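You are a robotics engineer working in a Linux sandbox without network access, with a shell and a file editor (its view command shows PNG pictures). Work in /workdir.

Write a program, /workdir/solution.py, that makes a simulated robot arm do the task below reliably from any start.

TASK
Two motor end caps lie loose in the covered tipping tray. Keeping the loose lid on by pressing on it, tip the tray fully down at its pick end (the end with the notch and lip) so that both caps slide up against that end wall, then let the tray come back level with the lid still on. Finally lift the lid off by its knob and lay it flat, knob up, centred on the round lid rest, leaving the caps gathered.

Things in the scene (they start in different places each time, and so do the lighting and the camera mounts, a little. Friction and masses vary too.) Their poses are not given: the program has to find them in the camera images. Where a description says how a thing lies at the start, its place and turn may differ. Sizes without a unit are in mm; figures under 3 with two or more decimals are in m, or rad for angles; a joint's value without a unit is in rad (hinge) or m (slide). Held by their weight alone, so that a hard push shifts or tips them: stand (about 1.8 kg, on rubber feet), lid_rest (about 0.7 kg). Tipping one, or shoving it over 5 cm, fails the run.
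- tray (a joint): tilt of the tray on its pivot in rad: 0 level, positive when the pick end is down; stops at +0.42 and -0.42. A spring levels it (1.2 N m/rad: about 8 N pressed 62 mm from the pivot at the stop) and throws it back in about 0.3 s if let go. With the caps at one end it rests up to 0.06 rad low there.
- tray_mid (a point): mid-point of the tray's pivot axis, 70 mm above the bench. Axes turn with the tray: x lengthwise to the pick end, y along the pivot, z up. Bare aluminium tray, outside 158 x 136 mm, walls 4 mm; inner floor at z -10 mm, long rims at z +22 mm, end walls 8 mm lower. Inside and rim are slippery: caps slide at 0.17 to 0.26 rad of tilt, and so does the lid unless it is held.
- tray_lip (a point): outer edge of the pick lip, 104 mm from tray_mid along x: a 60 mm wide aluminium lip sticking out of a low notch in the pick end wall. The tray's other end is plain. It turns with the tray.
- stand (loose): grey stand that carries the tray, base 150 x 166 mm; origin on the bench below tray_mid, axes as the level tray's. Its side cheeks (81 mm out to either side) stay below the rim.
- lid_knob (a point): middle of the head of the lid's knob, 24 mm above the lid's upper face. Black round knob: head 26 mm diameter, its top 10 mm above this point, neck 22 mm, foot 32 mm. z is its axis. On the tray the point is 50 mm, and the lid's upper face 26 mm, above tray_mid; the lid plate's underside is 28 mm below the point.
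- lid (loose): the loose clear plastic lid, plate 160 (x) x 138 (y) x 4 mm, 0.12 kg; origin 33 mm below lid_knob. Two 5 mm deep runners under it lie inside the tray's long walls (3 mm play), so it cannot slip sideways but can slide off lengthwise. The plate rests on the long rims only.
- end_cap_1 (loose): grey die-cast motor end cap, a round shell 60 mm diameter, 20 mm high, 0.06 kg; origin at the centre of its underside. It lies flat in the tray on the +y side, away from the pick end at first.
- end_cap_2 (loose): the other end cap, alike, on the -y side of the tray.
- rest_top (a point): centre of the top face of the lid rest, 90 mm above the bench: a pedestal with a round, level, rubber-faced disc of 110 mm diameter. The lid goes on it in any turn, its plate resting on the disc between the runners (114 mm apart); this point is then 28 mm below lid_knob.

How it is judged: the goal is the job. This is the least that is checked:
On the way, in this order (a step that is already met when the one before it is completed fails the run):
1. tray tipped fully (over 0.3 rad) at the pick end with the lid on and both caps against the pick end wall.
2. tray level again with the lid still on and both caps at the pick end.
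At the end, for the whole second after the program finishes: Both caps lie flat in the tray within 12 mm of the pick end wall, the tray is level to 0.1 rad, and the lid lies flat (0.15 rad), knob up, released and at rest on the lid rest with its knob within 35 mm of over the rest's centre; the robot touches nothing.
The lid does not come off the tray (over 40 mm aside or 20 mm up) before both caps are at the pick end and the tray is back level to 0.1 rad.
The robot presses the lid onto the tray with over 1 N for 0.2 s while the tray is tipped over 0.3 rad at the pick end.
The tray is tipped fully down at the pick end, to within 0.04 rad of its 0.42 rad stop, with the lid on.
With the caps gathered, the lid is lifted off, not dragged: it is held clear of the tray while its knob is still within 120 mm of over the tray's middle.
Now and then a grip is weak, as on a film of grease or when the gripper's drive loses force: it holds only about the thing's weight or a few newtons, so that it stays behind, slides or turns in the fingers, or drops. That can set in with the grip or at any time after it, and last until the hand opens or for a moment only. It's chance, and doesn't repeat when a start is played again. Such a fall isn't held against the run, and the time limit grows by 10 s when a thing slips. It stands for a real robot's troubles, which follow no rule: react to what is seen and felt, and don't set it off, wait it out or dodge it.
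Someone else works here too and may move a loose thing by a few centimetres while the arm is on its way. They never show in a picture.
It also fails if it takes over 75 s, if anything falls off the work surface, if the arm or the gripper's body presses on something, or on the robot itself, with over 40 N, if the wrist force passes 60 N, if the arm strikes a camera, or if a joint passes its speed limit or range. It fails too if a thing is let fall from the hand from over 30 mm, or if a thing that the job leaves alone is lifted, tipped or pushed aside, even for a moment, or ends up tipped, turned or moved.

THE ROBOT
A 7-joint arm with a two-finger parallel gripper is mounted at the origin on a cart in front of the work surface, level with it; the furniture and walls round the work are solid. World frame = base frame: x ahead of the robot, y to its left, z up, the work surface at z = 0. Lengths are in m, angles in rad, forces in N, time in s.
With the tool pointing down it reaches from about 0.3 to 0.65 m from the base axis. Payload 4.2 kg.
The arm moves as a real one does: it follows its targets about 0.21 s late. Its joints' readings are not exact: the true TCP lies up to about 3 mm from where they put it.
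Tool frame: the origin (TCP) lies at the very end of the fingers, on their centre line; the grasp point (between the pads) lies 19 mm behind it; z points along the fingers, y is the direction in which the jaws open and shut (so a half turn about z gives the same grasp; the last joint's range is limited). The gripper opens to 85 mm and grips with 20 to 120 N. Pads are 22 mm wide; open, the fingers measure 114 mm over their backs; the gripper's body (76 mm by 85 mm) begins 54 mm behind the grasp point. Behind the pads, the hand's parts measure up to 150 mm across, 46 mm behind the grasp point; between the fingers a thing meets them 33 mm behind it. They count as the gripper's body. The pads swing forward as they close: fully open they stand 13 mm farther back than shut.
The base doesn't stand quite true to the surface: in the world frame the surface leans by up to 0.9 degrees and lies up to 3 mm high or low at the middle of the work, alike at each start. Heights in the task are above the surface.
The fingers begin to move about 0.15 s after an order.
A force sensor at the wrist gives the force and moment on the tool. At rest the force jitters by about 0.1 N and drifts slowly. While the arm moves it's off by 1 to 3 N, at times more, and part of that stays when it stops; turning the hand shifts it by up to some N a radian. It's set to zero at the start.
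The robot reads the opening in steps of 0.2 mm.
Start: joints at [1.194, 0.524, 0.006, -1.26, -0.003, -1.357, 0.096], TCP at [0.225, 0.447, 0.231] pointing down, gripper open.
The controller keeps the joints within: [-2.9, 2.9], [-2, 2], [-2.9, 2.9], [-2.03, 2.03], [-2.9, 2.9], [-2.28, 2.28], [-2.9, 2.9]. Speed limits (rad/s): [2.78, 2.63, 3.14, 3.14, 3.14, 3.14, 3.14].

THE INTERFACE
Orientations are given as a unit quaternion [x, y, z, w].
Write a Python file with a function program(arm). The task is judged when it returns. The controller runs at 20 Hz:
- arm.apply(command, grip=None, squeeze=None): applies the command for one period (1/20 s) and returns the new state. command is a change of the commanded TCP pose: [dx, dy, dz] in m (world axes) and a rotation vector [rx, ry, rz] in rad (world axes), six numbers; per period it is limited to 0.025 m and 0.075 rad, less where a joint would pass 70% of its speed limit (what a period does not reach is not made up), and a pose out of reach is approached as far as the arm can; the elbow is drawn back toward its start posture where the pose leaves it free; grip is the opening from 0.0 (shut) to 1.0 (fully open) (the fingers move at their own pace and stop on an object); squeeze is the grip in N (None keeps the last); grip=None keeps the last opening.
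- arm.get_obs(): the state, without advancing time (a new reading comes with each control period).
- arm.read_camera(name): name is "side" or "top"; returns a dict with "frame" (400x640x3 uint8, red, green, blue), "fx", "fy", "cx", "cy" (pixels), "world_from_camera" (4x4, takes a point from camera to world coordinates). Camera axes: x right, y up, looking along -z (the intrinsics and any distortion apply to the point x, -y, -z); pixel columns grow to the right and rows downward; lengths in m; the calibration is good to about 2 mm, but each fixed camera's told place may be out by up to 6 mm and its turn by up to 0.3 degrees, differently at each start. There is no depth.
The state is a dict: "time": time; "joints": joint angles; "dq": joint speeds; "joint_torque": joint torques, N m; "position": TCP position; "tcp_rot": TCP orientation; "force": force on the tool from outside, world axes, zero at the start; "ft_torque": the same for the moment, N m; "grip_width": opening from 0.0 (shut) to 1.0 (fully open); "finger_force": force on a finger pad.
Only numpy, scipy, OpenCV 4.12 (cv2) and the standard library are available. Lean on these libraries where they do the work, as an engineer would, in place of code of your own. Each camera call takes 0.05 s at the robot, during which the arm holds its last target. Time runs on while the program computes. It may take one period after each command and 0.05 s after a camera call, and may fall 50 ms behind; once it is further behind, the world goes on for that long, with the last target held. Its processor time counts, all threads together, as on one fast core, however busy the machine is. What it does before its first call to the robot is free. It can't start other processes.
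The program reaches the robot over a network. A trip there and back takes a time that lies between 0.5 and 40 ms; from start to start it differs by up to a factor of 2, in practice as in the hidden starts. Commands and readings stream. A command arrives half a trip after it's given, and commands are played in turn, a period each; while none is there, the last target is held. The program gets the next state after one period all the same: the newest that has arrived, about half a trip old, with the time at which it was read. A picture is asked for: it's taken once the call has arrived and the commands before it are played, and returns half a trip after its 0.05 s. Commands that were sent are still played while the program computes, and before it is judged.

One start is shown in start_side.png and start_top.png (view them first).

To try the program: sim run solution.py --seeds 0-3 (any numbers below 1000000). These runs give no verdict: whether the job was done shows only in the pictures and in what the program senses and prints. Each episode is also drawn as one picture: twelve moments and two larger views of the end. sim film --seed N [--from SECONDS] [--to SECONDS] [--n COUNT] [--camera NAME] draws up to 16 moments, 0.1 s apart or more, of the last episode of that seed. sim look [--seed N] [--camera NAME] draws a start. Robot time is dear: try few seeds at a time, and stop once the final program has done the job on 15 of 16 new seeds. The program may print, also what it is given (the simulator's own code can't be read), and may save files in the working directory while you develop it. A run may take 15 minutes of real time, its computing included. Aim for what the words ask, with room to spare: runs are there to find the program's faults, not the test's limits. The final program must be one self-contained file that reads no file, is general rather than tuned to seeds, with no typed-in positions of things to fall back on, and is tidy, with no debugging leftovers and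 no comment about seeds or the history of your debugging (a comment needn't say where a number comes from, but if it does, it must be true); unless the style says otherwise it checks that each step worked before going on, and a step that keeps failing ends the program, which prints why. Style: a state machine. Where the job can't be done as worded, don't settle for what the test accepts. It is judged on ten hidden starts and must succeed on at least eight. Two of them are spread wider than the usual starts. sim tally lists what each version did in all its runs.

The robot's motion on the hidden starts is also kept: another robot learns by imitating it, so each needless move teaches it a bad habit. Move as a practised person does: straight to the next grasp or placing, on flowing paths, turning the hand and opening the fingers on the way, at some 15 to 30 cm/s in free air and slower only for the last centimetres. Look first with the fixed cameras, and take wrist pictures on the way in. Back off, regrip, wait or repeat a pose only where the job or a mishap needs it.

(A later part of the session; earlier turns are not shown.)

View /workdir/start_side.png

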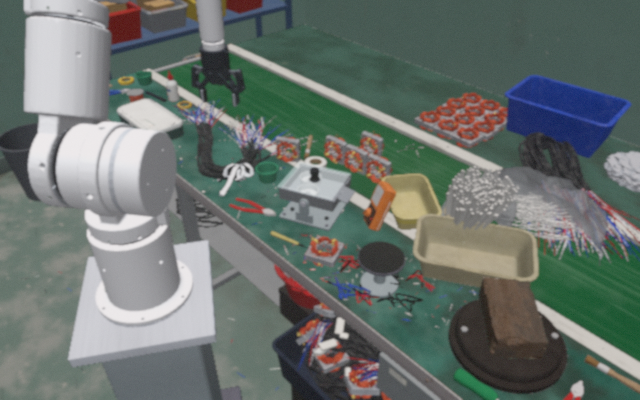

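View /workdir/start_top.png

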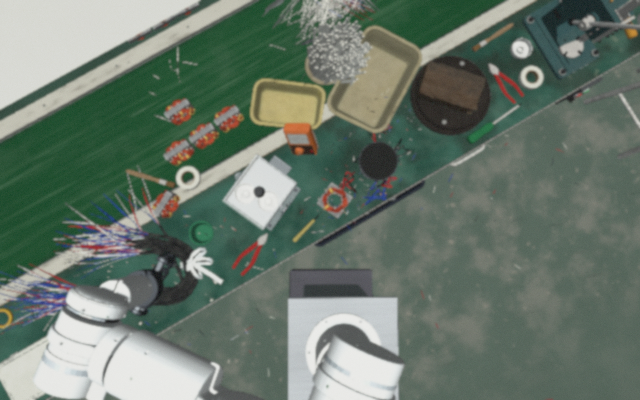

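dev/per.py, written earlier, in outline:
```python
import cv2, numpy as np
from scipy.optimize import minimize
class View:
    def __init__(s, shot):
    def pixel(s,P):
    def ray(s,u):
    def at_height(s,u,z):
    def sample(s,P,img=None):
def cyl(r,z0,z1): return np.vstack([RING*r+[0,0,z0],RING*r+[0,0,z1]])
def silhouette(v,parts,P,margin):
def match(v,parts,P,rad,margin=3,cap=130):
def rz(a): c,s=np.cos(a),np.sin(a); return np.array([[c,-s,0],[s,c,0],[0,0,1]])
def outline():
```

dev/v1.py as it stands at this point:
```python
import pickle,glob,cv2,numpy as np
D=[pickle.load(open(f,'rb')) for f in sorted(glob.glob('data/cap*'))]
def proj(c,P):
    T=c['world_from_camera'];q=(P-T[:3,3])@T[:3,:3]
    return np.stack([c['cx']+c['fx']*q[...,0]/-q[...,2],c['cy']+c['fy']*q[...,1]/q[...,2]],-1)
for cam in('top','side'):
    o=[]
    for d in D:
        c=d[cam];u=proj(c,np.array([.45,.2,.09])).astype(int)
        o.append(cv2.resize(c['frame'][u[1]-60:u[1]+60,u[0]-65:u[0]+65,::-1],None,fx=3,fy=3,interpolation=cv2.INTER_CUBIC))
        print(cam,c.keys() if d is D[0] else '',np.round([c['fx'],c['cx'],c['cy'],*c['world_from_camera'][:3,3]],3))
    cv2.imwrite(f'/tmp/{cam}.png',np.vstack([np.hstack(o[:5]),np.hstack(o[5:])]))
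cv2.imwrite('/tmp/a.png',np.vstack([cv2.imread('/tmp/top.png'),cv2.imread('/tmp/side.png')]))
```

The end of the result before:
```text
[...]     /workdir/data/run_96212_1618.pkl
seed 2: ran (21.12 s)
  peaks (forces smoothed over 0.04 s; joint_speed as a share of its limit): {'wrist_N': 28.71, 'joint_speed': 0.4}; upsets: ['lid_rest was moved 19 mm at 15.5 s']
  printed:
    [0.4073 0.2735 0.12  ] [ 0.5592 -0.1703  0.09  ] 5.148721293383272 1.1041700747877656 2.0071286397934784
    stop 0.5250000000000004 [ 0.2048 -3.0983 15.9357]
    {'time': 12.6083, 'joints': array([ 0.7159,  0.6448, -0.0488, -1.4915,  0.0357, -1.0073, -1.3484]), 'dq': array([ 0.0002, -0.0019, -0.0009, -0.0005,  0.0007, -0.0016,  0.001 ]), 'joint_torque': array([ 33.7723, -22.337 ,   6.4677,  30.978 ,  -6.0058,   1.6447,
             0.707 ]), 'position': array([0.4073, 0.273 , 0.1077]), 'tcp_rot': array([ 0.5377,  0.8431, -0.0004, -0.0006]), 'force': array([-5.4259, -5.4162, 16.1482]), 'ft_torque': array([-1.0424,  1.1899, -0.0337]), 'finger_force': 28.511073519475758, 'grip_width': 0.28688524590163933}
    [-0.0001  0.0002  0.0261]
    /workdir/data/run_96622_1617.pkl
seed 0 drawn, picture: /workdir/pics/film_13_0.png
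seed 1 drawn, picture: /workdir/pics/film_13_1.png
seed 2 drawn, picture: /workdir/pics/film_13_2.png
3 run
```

View /workdir/pics/film_13_0.png

```bash
cd /workdir; cat > dev/show.py <<'E'
import sys;sys.path.insert(0,'dev')
from per import *
import pickle,glob
fs=sorted(glob.glob('data/run*'))[:3]
for cam in('top','side'):
  rows=[]
  for f in fs:
    log,pics=pickle.load(open(f,'rb'));row=[]
    for n,d,o,tag in pics:
        if n!=cam or tag in('','low','grip'):continue
        v=View(d);u=v.pixel(o['position']*[1,1,0]+[0,0,.12])
        im=cv2.resize(cv2.getRectSubPix(v.rgb,(130,130),tuple(u)),None,fx=3,fy=3,interpolation=cv2.INTER_CUBIC)
        q=(v.pixel(o['position'])-u+65)*3;cv2.circle(im,tuple(q.astype(int)),2,(255,0,0),-1)
        cv2.putText(im,tag,(5,20),0,.7,(255,255,0),2);row.append(im)
    rows.append(row)
  cv2.imwrite(f'/tmp/{cam}.png',np.vstack([np.hstack(r[:5]) for r in rows]+[np.hstack([rows[0][5],rows[0][7],rows[0][8],rows[1][6],rows[2][8]])])[...,::-1])
np.set_printoptions(precision=1,suppress=True,linewidth=200)
log,pics=pickle.load(open(fs[0],'rb'));c=pics[0][2]['position'].copy()
for i,(cm,g,o,tag) in enumerate(log):
    c+=cm[:3]
    if i%3==0 or tag in('near',):print(tag,round(o['time'],2),c*1e3,(o['position']-c)*1e3,o['force'],o['ft_torque']*100,round(o['grip_width']*85,1),round(o['finger_force'],1))
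E
python3 dev/show.py
```

View /tmp/side.png

View /tmp/top.png

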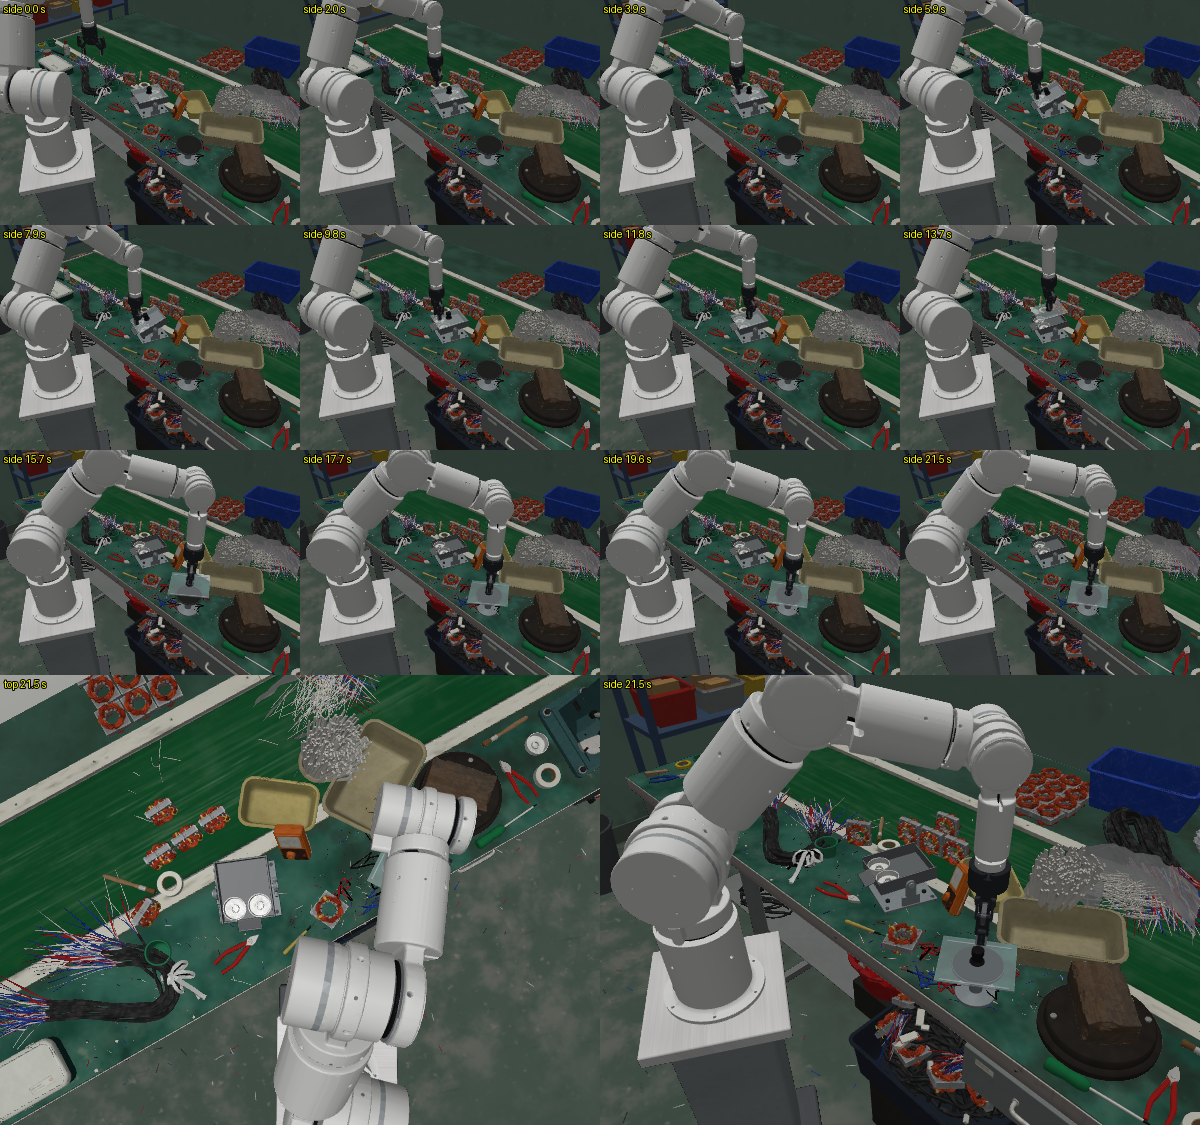

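```text
 0.17 [225.3 445.8 230.7] [-0.4  0.5  0.2] [0.  0.1 0. ] [ 0.7  1.4 -0.1] 85.1 0.0
 0.33 [231.3 439.  228. ] [-6.5  7.3  2.9] [-0.   0.  -0.1] [-2.   1.2 -0.9] 81.6 0.0
 0.47 [243.6 425.3 222.5] [-16.6  19.3   7.2] [-0.1  0.6 -0.4] [6.2 1.  0.4] 61.2 0.0
 0.62 [260.6 406.1 214.9] [-23.3  26.    9.8] [-1.2  0.6 -0.5] [-0.1  1.9 -0.3] 38.6 0.0
 0.78 [281.2 383.  205.7] [-27.3  31.5  12.9] [-1.7  0.7  0.9] [3.  0.7 1.1] 14.9 0.0
 0.93 [303.9 357.4 195.5] [-30.5  35.5  14.7] [-0.3 -0.3 -1.3] [ 1.3 -0.4 -0.5] 0.0 0.0
 1.07 [327.5 330.9 184.9] [-32.1  38.1  17.4] [-0.3  1.3  0. ] [-0.9  2.2  0.7] 0.0 0.0
 1.23 [350.7 304.8 174.5] [-31.6  38.8  20. ] [ 0.4  0.1 -0.1] [-1.5 -0.4 -0.4] 0.0 0.0
 1.38 [372.2 280.7 164.9] [-29.7  36.6  19.1] [-0.1  1.5 -1.5] [-0.7  0.5  0.4] 0.0 0.0
 1.52 [390.5 260.1 156.7] [-26.   32.1  17.2] [-0.4  0.6  0.3] [-1.6 -1.6 -0.3] 0.0 0.0
 1.68 [404.5 244.4 150.5] [-20.5  25.   14.4] [ 0.1 -0.7 -0.2] [-2.7 -1.3 -1.1] 0.0 0.0
 1.82 [412.8 235.1 146.8] [-14.6  14.6   9.6] [ 0.6 -0.2  0.1] [-2.  -4.9 -1.5] 0.0 0.0
 1.98 [414.5 233.2 146. ] [-6.3  4.   3.8] [ 0.6 -0.6 -0.3] [-0.2 -3.4  1.4] 0.0 0.0
 2.12 [414.5 233.2 146. ] [-0.8 -1.9  1.4] [-0.1 -0.4 -0.6] [-2.7 -2.3  1.7] 0.0 0.0
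hover 2.41 [414.5 233.2 145.2] [-0.2  1.3  0.4] [ 0.1 -0.  -0.7] [0.7 0.  1.9] 0.0 0.0
hover 2.56 [414.5 233.2 135.1] [ 1.3  1.4 10.2] [ 0.4 -0.1  0.2] [-2.4 -3.9 -0.6] 0.0 0.0
hover 2.71 [414.5 233.2 119.8] [ 1.9  2.  21.3] [ 0.1  0.1 -0.4] [-1.7 -0.9 -2. ] 0.0 0.0
hover 2.86 [414.5 233.2 107.1] [ 1.8  1.7 22.5] [ 0.1 -0.5  0.3] [-2.  -2.6 -0.1] 0.0 0.0
hover 3.01 [414.5 233.2 104. ] [0.2 0.5 9.4] [-0.8 -1.1 -0.6] [-0.8 -1.1 -0.8] 0.0 0.0
hover 3.16 [414.5 233.2 104. ] [-0.3 -0.3  1.3] [ 0.1 -0.5 -0.9] [-1.2 -2.3 -0. ] 0.0 0.0
low 3.44 [418.1 233.7 102.7] [-4.  -0.7  0.3] [-0.1 -0.2 -0. ] [-0.1  1.8  0.4] 0.0 0.0
low 3.59 [416.7 233.5 100.3] [-2.2 -0.8  2.3] [-0.2  0.2 -0.1] [ 1.6 -1.7 -0.6] 0.0 0.0
low 3.74 [415.4 233.3  97.9] [1.2 0.  4.3] [-0.  -0.2 -0.5] [-0.7 -0.  -0.2] 0.0 0.0
low 3.89 [414.2 233.2  95.4] [3.8 1.7 5.9] [ 0.5 -0.1 -0.2] [ 0.4 -4.  -0.5] 0.0 0.0
low 4.04 [413.1 233.   92.9] [2.6 1.3 5.4] [0.  0.2 0.2] [-0.6 -0.5 -2.6] 0.0 0.0
low 4.19 [412.2 232.9  90.4] [2.  0.8 4.6] [ 0.2 -0.7  0.6] [-7.8  1.4 -0. ] 0.0 0.4
low 4.34 [411.3 232.8  87.8] [1.6 0.6 4.2] [-0.   0.2  0.8] [ 9.6 -1.6  1.4] -0.0 0.8
low 4.49 [410.6 232.7  85.1] [1.4 0.5 4.3] [0.4 0.7 2.1] [ 9.2 -3.5 -0.6] -0.0 1.1
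low 4.64 [410.  232.6  82.5] [1.2 0.5 4.3] [0.4 0.4 2.9] [10.7 -4.4  1.8] -0.0 1.5
low 4.79 [409.5 232.5  79.8] [1.  0.4 4.3] [-0.1  0.2  3.6] [ 9.2 -1.8  0.5] -0.0 1.9
low 4.94 [409.2 232.5  77.7] [0.7 0.3 3.7] [0.2 0.4 4.7] [ 6.3 -0.1 -2.4] -0.0 2.3
low 5.09 [409.  232.4  76.8] [0.3 0.2 2.2] [-0.4  0.1  4.6] [3.2 4.6 1.6] -0.0 2.5
low 5.24 [409.  232.4  75.9] [0.2 0.2 1.7] [-0.7 -0.6  4.8] [-1.  13.8  2.8] -0.0 2.4
low 5.39 [408.9 232.4  75. ] [0.2 0.2 1.8] [-1.2 -0.3  4.4] [-5.8 21.  -0.2] -0.0 2.4
low 5.54 [408.8 232.4  74. ] [0.1 0.2 1.7] [-1.4 -0.9  4.8] [-13.6  28.7  -0.1] -0.0 2.6
low 5.69 [408.8 232.4  73.1] [0.1 0.2 1.7] [-1.8 -1.1  5.1] [-16.9  35.1  -0. ] -0.0 2.7
low 5.84 [408.7 232.4  72.2] [0.1 0.2 1.7] [-1.6 -1.   5.1] [-17.1  36.4  -1.1] -0.0 2.9
low 5.99 [408.7 232.4  71.3] [0.1 0.1 1.7] [-1.7 -0.8  5.5] [-19.1  39.5  -1.4] -0.0 3.0
low 6.14 [408.7 232.4  70.4] [0.  0.1 1.7] [-2.2 -0.9  5.6] [-19.4  40.6  -2.9] -0.0 3.1
low 6.29 [408.7 232.4  69.5] [-0.   0.1  1.7] [-2.2 -1.3  5.8] [-19.9  42.1  -1.5] -0.0 3.3
low 6.44 [408.7 232.4  68.6] [-0.   0.1  1.7] [-2.3 -1.   6. ] [-21.3  45.6  -0.8] -0.0 3.4
low 6.59 [408.7 232.4  67.7] [-0.1  0.1  1.7] [-2.5 -1.1  6.4] [-22.4  46.3   0.3] -0.0 3.5
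low 6.74 [408.8 232.4  66.8] [-0.1  0.1  1.7] [-2.7 -1.   6.7] [-22.7  49.9  -1.2] -0.0 3.7
low 6.89 [408.8 232.4  66.1] [-0.   0.   1.8] [-6.6 -1.  22.1] [-19.4 111.3  -2.2] -0.0 11.5
low 7.04 [408.8 232.4  66.1] [0.  0.  1.5] [-9.6 -1.3 32.5] [-27.4 161.7  -1.8] -0.0 16.9
stop 7.33 [408.7 232.4  67.4] [0.1 0.  0. ] [-11.3  -1.   41.4] [-23.9 191.2  -1.1] -0.0 21.3
stop 7.47 [408.7 232.4  71. ] [ 0.2  0.  -3.6] [-12.3  -1.   42.1] [-21.  209.1   0.4] -0.0 21.9
stop 7.62 [408.8 232.4  74.7] [ 0.1  0.  -7.3] [-14.2  -0.7  42.5] [-14.4 245.3   0.2] -0.0 22.5
stop 7.78 [409.2 232.5  78.3] [ -1.   -0.4 -10. ] [-1.3  0.6  5.6] [ 3.5 27.6  0.4] -0.0 3.1
stop 7.92 [409.8 232.6  81.9] [ -3.2  -1.7 -11.4] [-1.4  0.8  4.9] [ 9.  24.5 -0.5] -0.0 2.6
stop 8.07 [410.6 232.7  85.4] [ -3.4  -1.9 -10.1] [-2.2  0.   2.9] [-11.4  43.8   0.2] -0.0 2.0
stop 8.22 [411.7 232.8  88.9] [-1.8 -0.7 -6.7] [-1.3 -0.3  2.3] [-6.8 19.1  1.5] -0.0 0.9
stop 8.38 [412.9 233.   92.4] [-1.5 -0.1 -5.1] [-0.4 -1.   0.4] [-5.3  5.7 -0.8] 0.0 0.2
stop 8.53 [413.8 233.1  94.6] [-1.3  0.  -3.6] [ 0.2  0.2 -0.3] [ 0.3 -1.1  0.5] 0.0 0.0
stop 8.68 [413.8 233.1  94.6] [-0.   0.2 -0.7] [ 0.3 -0.4 -0.3] [-2.   0.2  1.1] 0.0 0.0
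level 8.96 [413.9 233.1  95.3] [ 0.   0.2 -0.5] [ 0.2 -0.1 -0.1] [-0.4 -0.3 -0.7] 0.0 0.0
level 9.11 [414.1 233.2 102.8] [-0.4  0.1 -7.4] [-0.1 -0.3 -0.5] [-2.3 -0.9  0.2] 0.0 0.0
level 9.26 [414.4 233.2 110.3] [ -0.6  -0.1 -10.3] [ 0.3 -0.2  0.1] [-0.3  0.3 -0.7] 0.0 0.0
level 9.41 [414.5 233.2 111. ] [ 0.3  0.4 -3. ] [-0.2 -0.3  0.7] [-1.2  0.   0.8] 0.0 0.0
level 9.56 [414.5 233.2 111. ] [0.6 0.6 0.5] [ 0.5 -0.3 -0.1] [-0.5 -1.9 -0.3] 10.7 0.0
level 9.71 [414.5 233.2 111. ] [0.2 0.3 0.5] [ 0.2 -0.5 -0.2] [-4.2 -0.4 -0.1] 33.1 0.0
level 9.86 [420.3 234.  110.6] [-5.7 -0.6  0.9] [-0.3 -0.8 -0.4] [-3.7  2.2  0.3] 51.0 0.0
level 10.01 [434.5 236.  109.7] [-15.3  -0.8   4.6] [-1.   0.3 -0.9] [-2.7  2.2  0.3] 51.0 0.0
level 10.16 [452.1 238.5 108.6] [-21.1  -1.2   6.2] [-0.3  0.7 -0.5] [0.8 0.  0.7] 51.0 0.0
level 10.31 [467.9 240.7 107.6] [-22.   -2.2   3.9] [ 0.1 -0.8  0. ] [-2.1  0.3 -0.4] 51.0 0.0
level 10.46 [477.1 242.  107. ] [-15.   -1.7   2.9] [ 0.7  0.3 -0.9] [ 0.7 -3.  -0. ] 51.0 0.0
level 10.61 [477.8 242.1 107. ] [-4.2 -0.8  1.4] [ 0.9 -0.7  0.1] [ 0.1 -5.8 -0.8] 51.0 0.0
level 10.76 [477.8 242.1 107. ] [-0.8 -0.6  0.3] [-0.  -0.4  0.3] [-2.1 -1.   1.8] 51.0 0.0
around 11.04 [477.8 242.1 107. ] [-0.   0.6  0.8] [ 0.2 -0.  -0. ] [ 1.4 -1.6  0.2] 51.0 0.0
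around 11.19 [477.8 242.1 107. ] [0.2 0.4 0.8] [-0.1 -0.  -0.4] [-0.1  0.5 -0.3] 40.3 0.0
around 11.34 [477.8 242.1 107. ] [0.4 0.4 0.7] [-1.7  1.1 10.4] [18.1 33.3 -0.7] 24.4 28.9
around 11.49 [477.8 242.1 107. ] [0.5 0.5 0.7] [-2.3  1.  14.6] [13.5 48.5 -2.1] 24.4 29.2
around 11.64 [477.8 242.1 107. ] [0.7 0.5 0.6] [-2.9  0.9 19.1] [14.4 59.8 -5.3] 24.4 29.5
around 11.79 [477.8 242.1 107. ] [0.8 0.6 0.6] [-3.1  1.  22.6] [14. 70. -5.] 24.4 29.8
around 11.94 [477.8 242.1 107. ] [1.  0.6 0.6] [-3.4  1.1 26.4] [13.2 82.2 -5.9] 24.4 30.1
around 12.09 [477.8 242.1 107. ] [1.1 0.6 0.5] [-3.9  1.1 30.3] [13.5 94.8 -7.6] 24.4 30.4
around 12.24 [477.8 242.1 107. ] [1.2 0.6 0.5] [-4.5  1.1 34. ] [ 11.  105.9  -7.1] 24.4 30.7
grip 12.53 [477.8 242.1 112.9] [ 1.4  0.6 -5.5] [-5.2  1.3 38.8] [ 14.8 119.7  -5.6] 24.4 31.0
grip 12.68 [477.8 242.1 126.7] [ -0.9   0.1 -18.9] [ 0.2 -0.2 -1.6] [ 5.3 -7.9  0.7] 24.4 29.5
grip 12.82 [477.8 242.1 142.4] [ -2.3  -1.2 -26.4] [ 0.2 -0.4 -1.8] [ 0.2 -1.3 -1.1] 24.4 29.5
grip 12.97 [477.8 242.1 154.2] [ -0.2  -0.1 -19.5] [ 1.2 -0.8 -0.5] [-1.7 -2.2  0.4] 24.4 29.5
grip 13.12 [477.8 242.1 157. ] [ 0.7  0.6 -6.8] [-0.1 -0.2  0. ] [ 0.7 -0.4 -0.8] 24.4 29.5
grip 13.28 [477.8 242.1 157. ] [ 0.6  0.5 -0.8] [-0.  -0.3 -1.5] [-2.3 -1.   1.8] 24.4 29.5
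lift 13.56 [478.  241.4 157. ] [-0.2  0.9 -0.3] [-0.4 -0.2 -1.2] [0.6 1.1 0.7] 24.4 29.5
lift 13.71 [479.7 230.7 157.1] [-1.7 11.2 -0.1] [-0.4 -0.1 -1.5] [ 0.1  0.4 -0.2] 24.4 29.5
lift 13.86 [483.4 209.1 157.2] [-3.3 28.6  1.7] [-0.   0.8 -0.5] [ 4.8 -4.7 -0.4] 24.4 29.5
lift 14.01 [488.5 178.5 157.5] [-7.1 40.8  0.8] [-0.1  0.3 -0.5] [ 4.8 -2.1 -0.2] 24.4 29.5
lift 14.16 [494.8 141.1 157.7] [-8.  49.8  0.7] [ 0.   1.4 -0.9] [ 2.2 -2.8 -0.2] 24.4 29.5
lift 14.31 [502.   98.9 158.1] [-9.1 57.6  0.8] [-0.1  1.1 -0.5] [ 3.4  0.2 -0.5] 24.4 29.5
lift 14.46 [509.5  53.9 158.4] [-9.8 62.9  1.1] [ 0.2 -0.2 -1.6] [ 1.2 -1.3 -0.5] 24.4 29.5
lift 14.61 [517.2   8.2 158.7] [-10.9  64.9   1.6] [ 0.7 -0.8 -0.5] [ 0.6 -3.6 -0.4] 24.4 29.5
lift 14.76 [524.7 -36.1 159.1] [-9.  64.2  4. ] [-0.2 -0.1 -0.4] [-1.2  0.9  0. ] 24.4 29.5
lift 14.91 [531.6 -76.9 159.4] [-7.7 60.1  4.8] [-1.  -1.7 -2.4] [-4.5  1.8 -1.9] 24.4 29.5
lift 15.06 [ 537.5 -112.3  159.6] [-7.2 51.8  4.6] [-0.2 -0.3 -0.2] [-2.5  0.3  0. ] 24.4 29.5
lift 15.21 [ 542.2 -140.1  159.8] [-6.9 39.6  5.1] [-0.3 -1.4 -0.6] [-6.3  0.9  1. ] 24.4 29.5
lift 15.36 [ 545.3 -158.3  160. ] [-5.1 27.7  4.8] [ 0.7 -1.6 -1.8] [-5.7 -1.8 -0.7] 24.4 29.5
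lift 15.51 [ 546.4 -164.8  160. ] [-3.2 11.3  4.5] [ 0.2 -1.4 -0.9] [-7.4  0.9 -1.8] 24.4 29.5
lift 15.66 [ 546.4 -164.8  160. ] [-0.9  1.7  2.1] [ 1.5 -1.  -1.7] [-6.8 -3.3 -0.7] 24.4 29.5
lift 15.81 [ 546.4 -164.8  160. ] [-0.3  0.9  0.6] [ 0.4 -0.2 -1.2] [-0.7 -1.7 -0.3] 24.4 29.5
over 16.09 [ 546.4 -164.8  153.7] [0.3 0.8 6.3] [ 0.4  0.1 -1.1] [ 0.8  0.2 -1.2] 24.4 29.5
over 16.24 [ 546.4 -164.8  140. ] [ 0.4  0.4 19.2] [ 0.1 -0.3 -0.2] [ 0.2  3.2 -1. ] 24.4 29.5
over 16.39 [ 546.4 -164.8  126.2] [ 0.8  0.2 21.9] [-0.5 -1.4 -0.8] [-2.9 -0.1  1.5] 24.4 29.5
over 16.54 [ 546.4 -164.8  120. ] [-0.1  0.4 12.6] [ 0.1 -0.  -1.4] [-0.4 -2.1  0.2] 24.4 29.5
over 16.69 [ 546.4 -164.8  120. ] [-0.6  0.5  2.7] [-0.5 -0.  -1.7] [-2.2 -0.   0.9] 24.4 29.5
over 16.84 [ 546.4 -164.8  120. ] [-0.2  0.3  0.4] [ 0.6 -0.3 -1.3] [-2.9 -1.5  0.9] 24.4 29.5
near 17.02 [ 546.4 -164.8  119.5] [-0.3  0.3 -0.3] [ 0.3 -0.7 -1. ] [-3.  -1.9 -1.3] 24.4 29.5
near 17.07 [ 546.4 -164.8  119. ] [-0.4  0.3  0. ] [ 0.5 -0.6 -0.9] [-2.4 -3.7 -2.1] 24.4 29.5
near 17.12 [ 546.4 -164.8  118.5] [-0.4  0.3  0.4] [ 0.3 -0.5 -0.7] [-3.9 -2.7 -1.6] 24.4 29.5
near 17.18 [ 546.4 -164.8  118. ] [-0.4  0.2  0.7] [ 0.3 -0.5 -0.9] [-1.8 -1.8 -0. ] 24.4 29.5
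near 17.23 [ 546.4 -164.8  117.5] [-0.3  0.3  0.9] [ 0.4 -0.7 -1.1] [-2.7 -2.  -0.8] 24.4 29.5
near 17.27 [ 546.4 -164.8  117. ] [-0.3  0.4  1. ] [ 0.5 -0.7 -1.2] [-2.9 -4.5  0.1] 24.4 29.5
near 17.32 [ 546.4 -164.8  116.5] [-0.3  0.4  1.1] [ 0.1 -0.6 -1.3] [-2.6 -1.8 -0.3] 24.4 29.5
near 17.38 [ 546.4 -164.8  116. ] [-0.3  0.4  1.2] [ 0.3 -0.8 -1.4] [-2.8 -1.4  0. ] 24.4 29.5
near 17.43 [ 546.4 -164.8  115.5] [-0.3  0.4  1.3] [ 0.2 -0.8 -1.4] [-2.2 -2.  -1.9] 24.4 29.5
near 17.48 [ 546.4 -164.8  115. ] [-0.3  0.3  1.4] [ 0.3 -0.8 -1.5] [-1.1 -1.4 -1.3] 24.4 29.5
near 17.52 [ 546.4 -164.8  114.5] [-0.3  0.3  1.5] [ 0.1 -0.8 -1.7] [-4.2 -1.9 -0.5] 24.4 29.5
near 17.57 [ 546.4 -164.8  114. ] [-0.2  0.3  1.6] [-0.1 -0.8 -1.9] [-3.8 -0.8 -0.2] 24.4 29.5
near 17.62 [ 546.4 -164.8  113.5] [-0.2  0.3  1.7] [ 0.  -0.6 -1.9] [-3.3 -0.1 -1.6] 24.4 29.5
near 17.68 [ 546.4 -164.8  113. ] [-0.2  0.3  1.8] [-0.3 -0.6 -1.7] [-4.4 -0.7  0.3] 24.4 29.5
near 17.73 [ 546.4 -164.8  112.5] [-0.1  0.3  1.9] [-0.3 -0.5 -1.6] [-1.7 -1.1 -2.4] 24.4 29.5
near 17.77 [ 546.4 -164.8  112. ] [-0.1  0.3  2. ] [-0.2 -0.3 -1.6] [-0.8  1.4  1. ] 24.4 29.5
near 17.82 [ 546.4 -164.8  111.5] [-0.   0.3  2.1] [ 0.1 -0.3 -1.2] [-0.1  0.2  0.3] 24.4 29.5
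near 17.88 [ 546.4 -164.8  111. ] [0.  0.3 2.2] [ 0.1 -0.1 -1.6] [-0.9  0.3  0.9] 24.4 29.5
near 17.93 [ 546.4 -164.8  110.5] [0.1 0.3 2.4] [ 0.1 -0.1 -1.1] [-2.3 -0.7 -1.1] 24.4 29.5
near 17.98 [ 546.4 -164.8  110. ] [0.1 0.2 2.5] [ 0.1 -0.2 -0.4] [-1.2 -0.3 -2. ] 24.4 29.5
near 18.02 [ 546.4 -164.8  109.5] [0.2 0.2 2.7] [ 0.4 -0.5 -0.1] [ 0.2 -0.5  0.1] 24.4 29.6
near 18.07 [ 546.4 -164.8  109. ] [0.3 0.2 2.8] [ 0.7 -0.1  0.5] [-0.4  0.2 -0. ] 24.4 29.6
near 18.12 [ 546.4 -164.8  108.5] [0.3 0.2 3. ] [ 0.7 -0.4  0.7] [-0.  -1.9 -2.9] 24.4 29.6
near 18.18 [ 546.4 -164.8  108. ] [0.4 0.1 3.2] [ 0.8 -0.5  0.8] [ 0.9 -1.   0.3] 24.4 29.7
near 18.23 [ 546.4 -164.8  107.5] [0.5 0.1 3.3] [ 0.5 -1.   1.4] [-0.7  2.5 -0.9] 24.4 29.7
near 18.27 [ 546.4 -164.8  107. ] [0.6 0.1 3.5] [ 0.7 -0.9  1.8] [ 0.8  1.4 -1.1] 24.4 29.7
near 18.32 [ 546.4 -164.8  107. ] [0.6 0.  3.2] [ 0.9 -1.2  2.7] [ 2.1  1.5 -1.7] 24.4 29.8
near 18.38 [ 546.4 -164.8  107. ] [ 0.7 -0.   2.9] [-1.   1.1 16.4] [45.7 40.3 -2.1] 24.4 30.9
near 18.43 [ 546.4 -164.8  107. ] [ 0.7 -0.   2.9] [-2.9  2.9 25.5] [81.3 76.  -0.8] 24.4 31.5
near 18.48 [ 546.4 -164.8  107. ] [ 0.7 -0.1  2.8] [-3.9  3.8 29.9] [94.2 97.5 -4. ] 24.4 31.9
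near 18.52 [ 546.4 -164.8  107. ] [ 0.7 -0.1  2.7] [-5.   4.9 38.1] [117.4 121.9  -5.3] 24.4 32.5
near 18.57 [ 546.4 -164.8  107. ] [ 0.7 -0.1  2.7] [-6.   5.6 42.5] [132.  138.4  -1.4] 24.4 32.9
down 18.76 [ 546.4 -164.8  107. ] [ 0.8 -0.1  2.5] [-6.5  7.1 52.3] [154.2 148.4  -5. ] 24.4 33.7
down 18.91 [ 546.4 -164.8  107. ] [ 0.9 -0.1  1.8] [-0.  -0.7 -1.6] [-3.1  2.9 -2.2] 27.9 0.0
down 19.06 [ 546.4 -164.8  107. ] [0.3 0.6 0.7] [ 0.4 -0.6  0.1] [-2.4 -2.9 -0.4] 49.8 0.0
down 19.21 [ 546.4 -164.8  107. ] [0.2 0.1 0.5] [ 0.3 -0.3  0.1] [-0.4 -1.2  1. ] 51.0 0.0
down 19.36 [ 546.4 -164.8  116.4] [ 0.1  0.2 -9.2] [ 0.1 -0.5 -0.5] [-1.1 -0.4  1. ] 51.0 0.0
down 19.51 [ 546.4 -164.8  137. ] [ -0.9   0.6 -27.6] [ 0.5 -0.6 -0.9] [-0.3 -0.5 -1.1] 51.0 0.0
down 19.66 [ 546.4 -164.8  157.6] [ -0.9   0.6 -30.4] [-0.3  0.5 -0.2] [-1.9 -0.5  0.9] 51.0 0.0
down 19.81 [ 546.4 -164.8  167. ] [  0.8   0.1 -17.7] [ 0.1 -0.8 -0.2] [-1.6  0.5 -1.5] 51.0 0.0
down 19.96 [ 546.4 -164.8  167. ] [ 1.1  0.  -3.6] [ 0.2 -0.6  1. ] [-1.4 -0.2  0.8] 51.0 0.0
down 20.11 [ 546.4 -164.8  167. ] [ 0.3  0.2 -0.7] [ 0.6 -0.3  0.1] [ 0.6 -0.3 -1. ] 51.0 0.0
```

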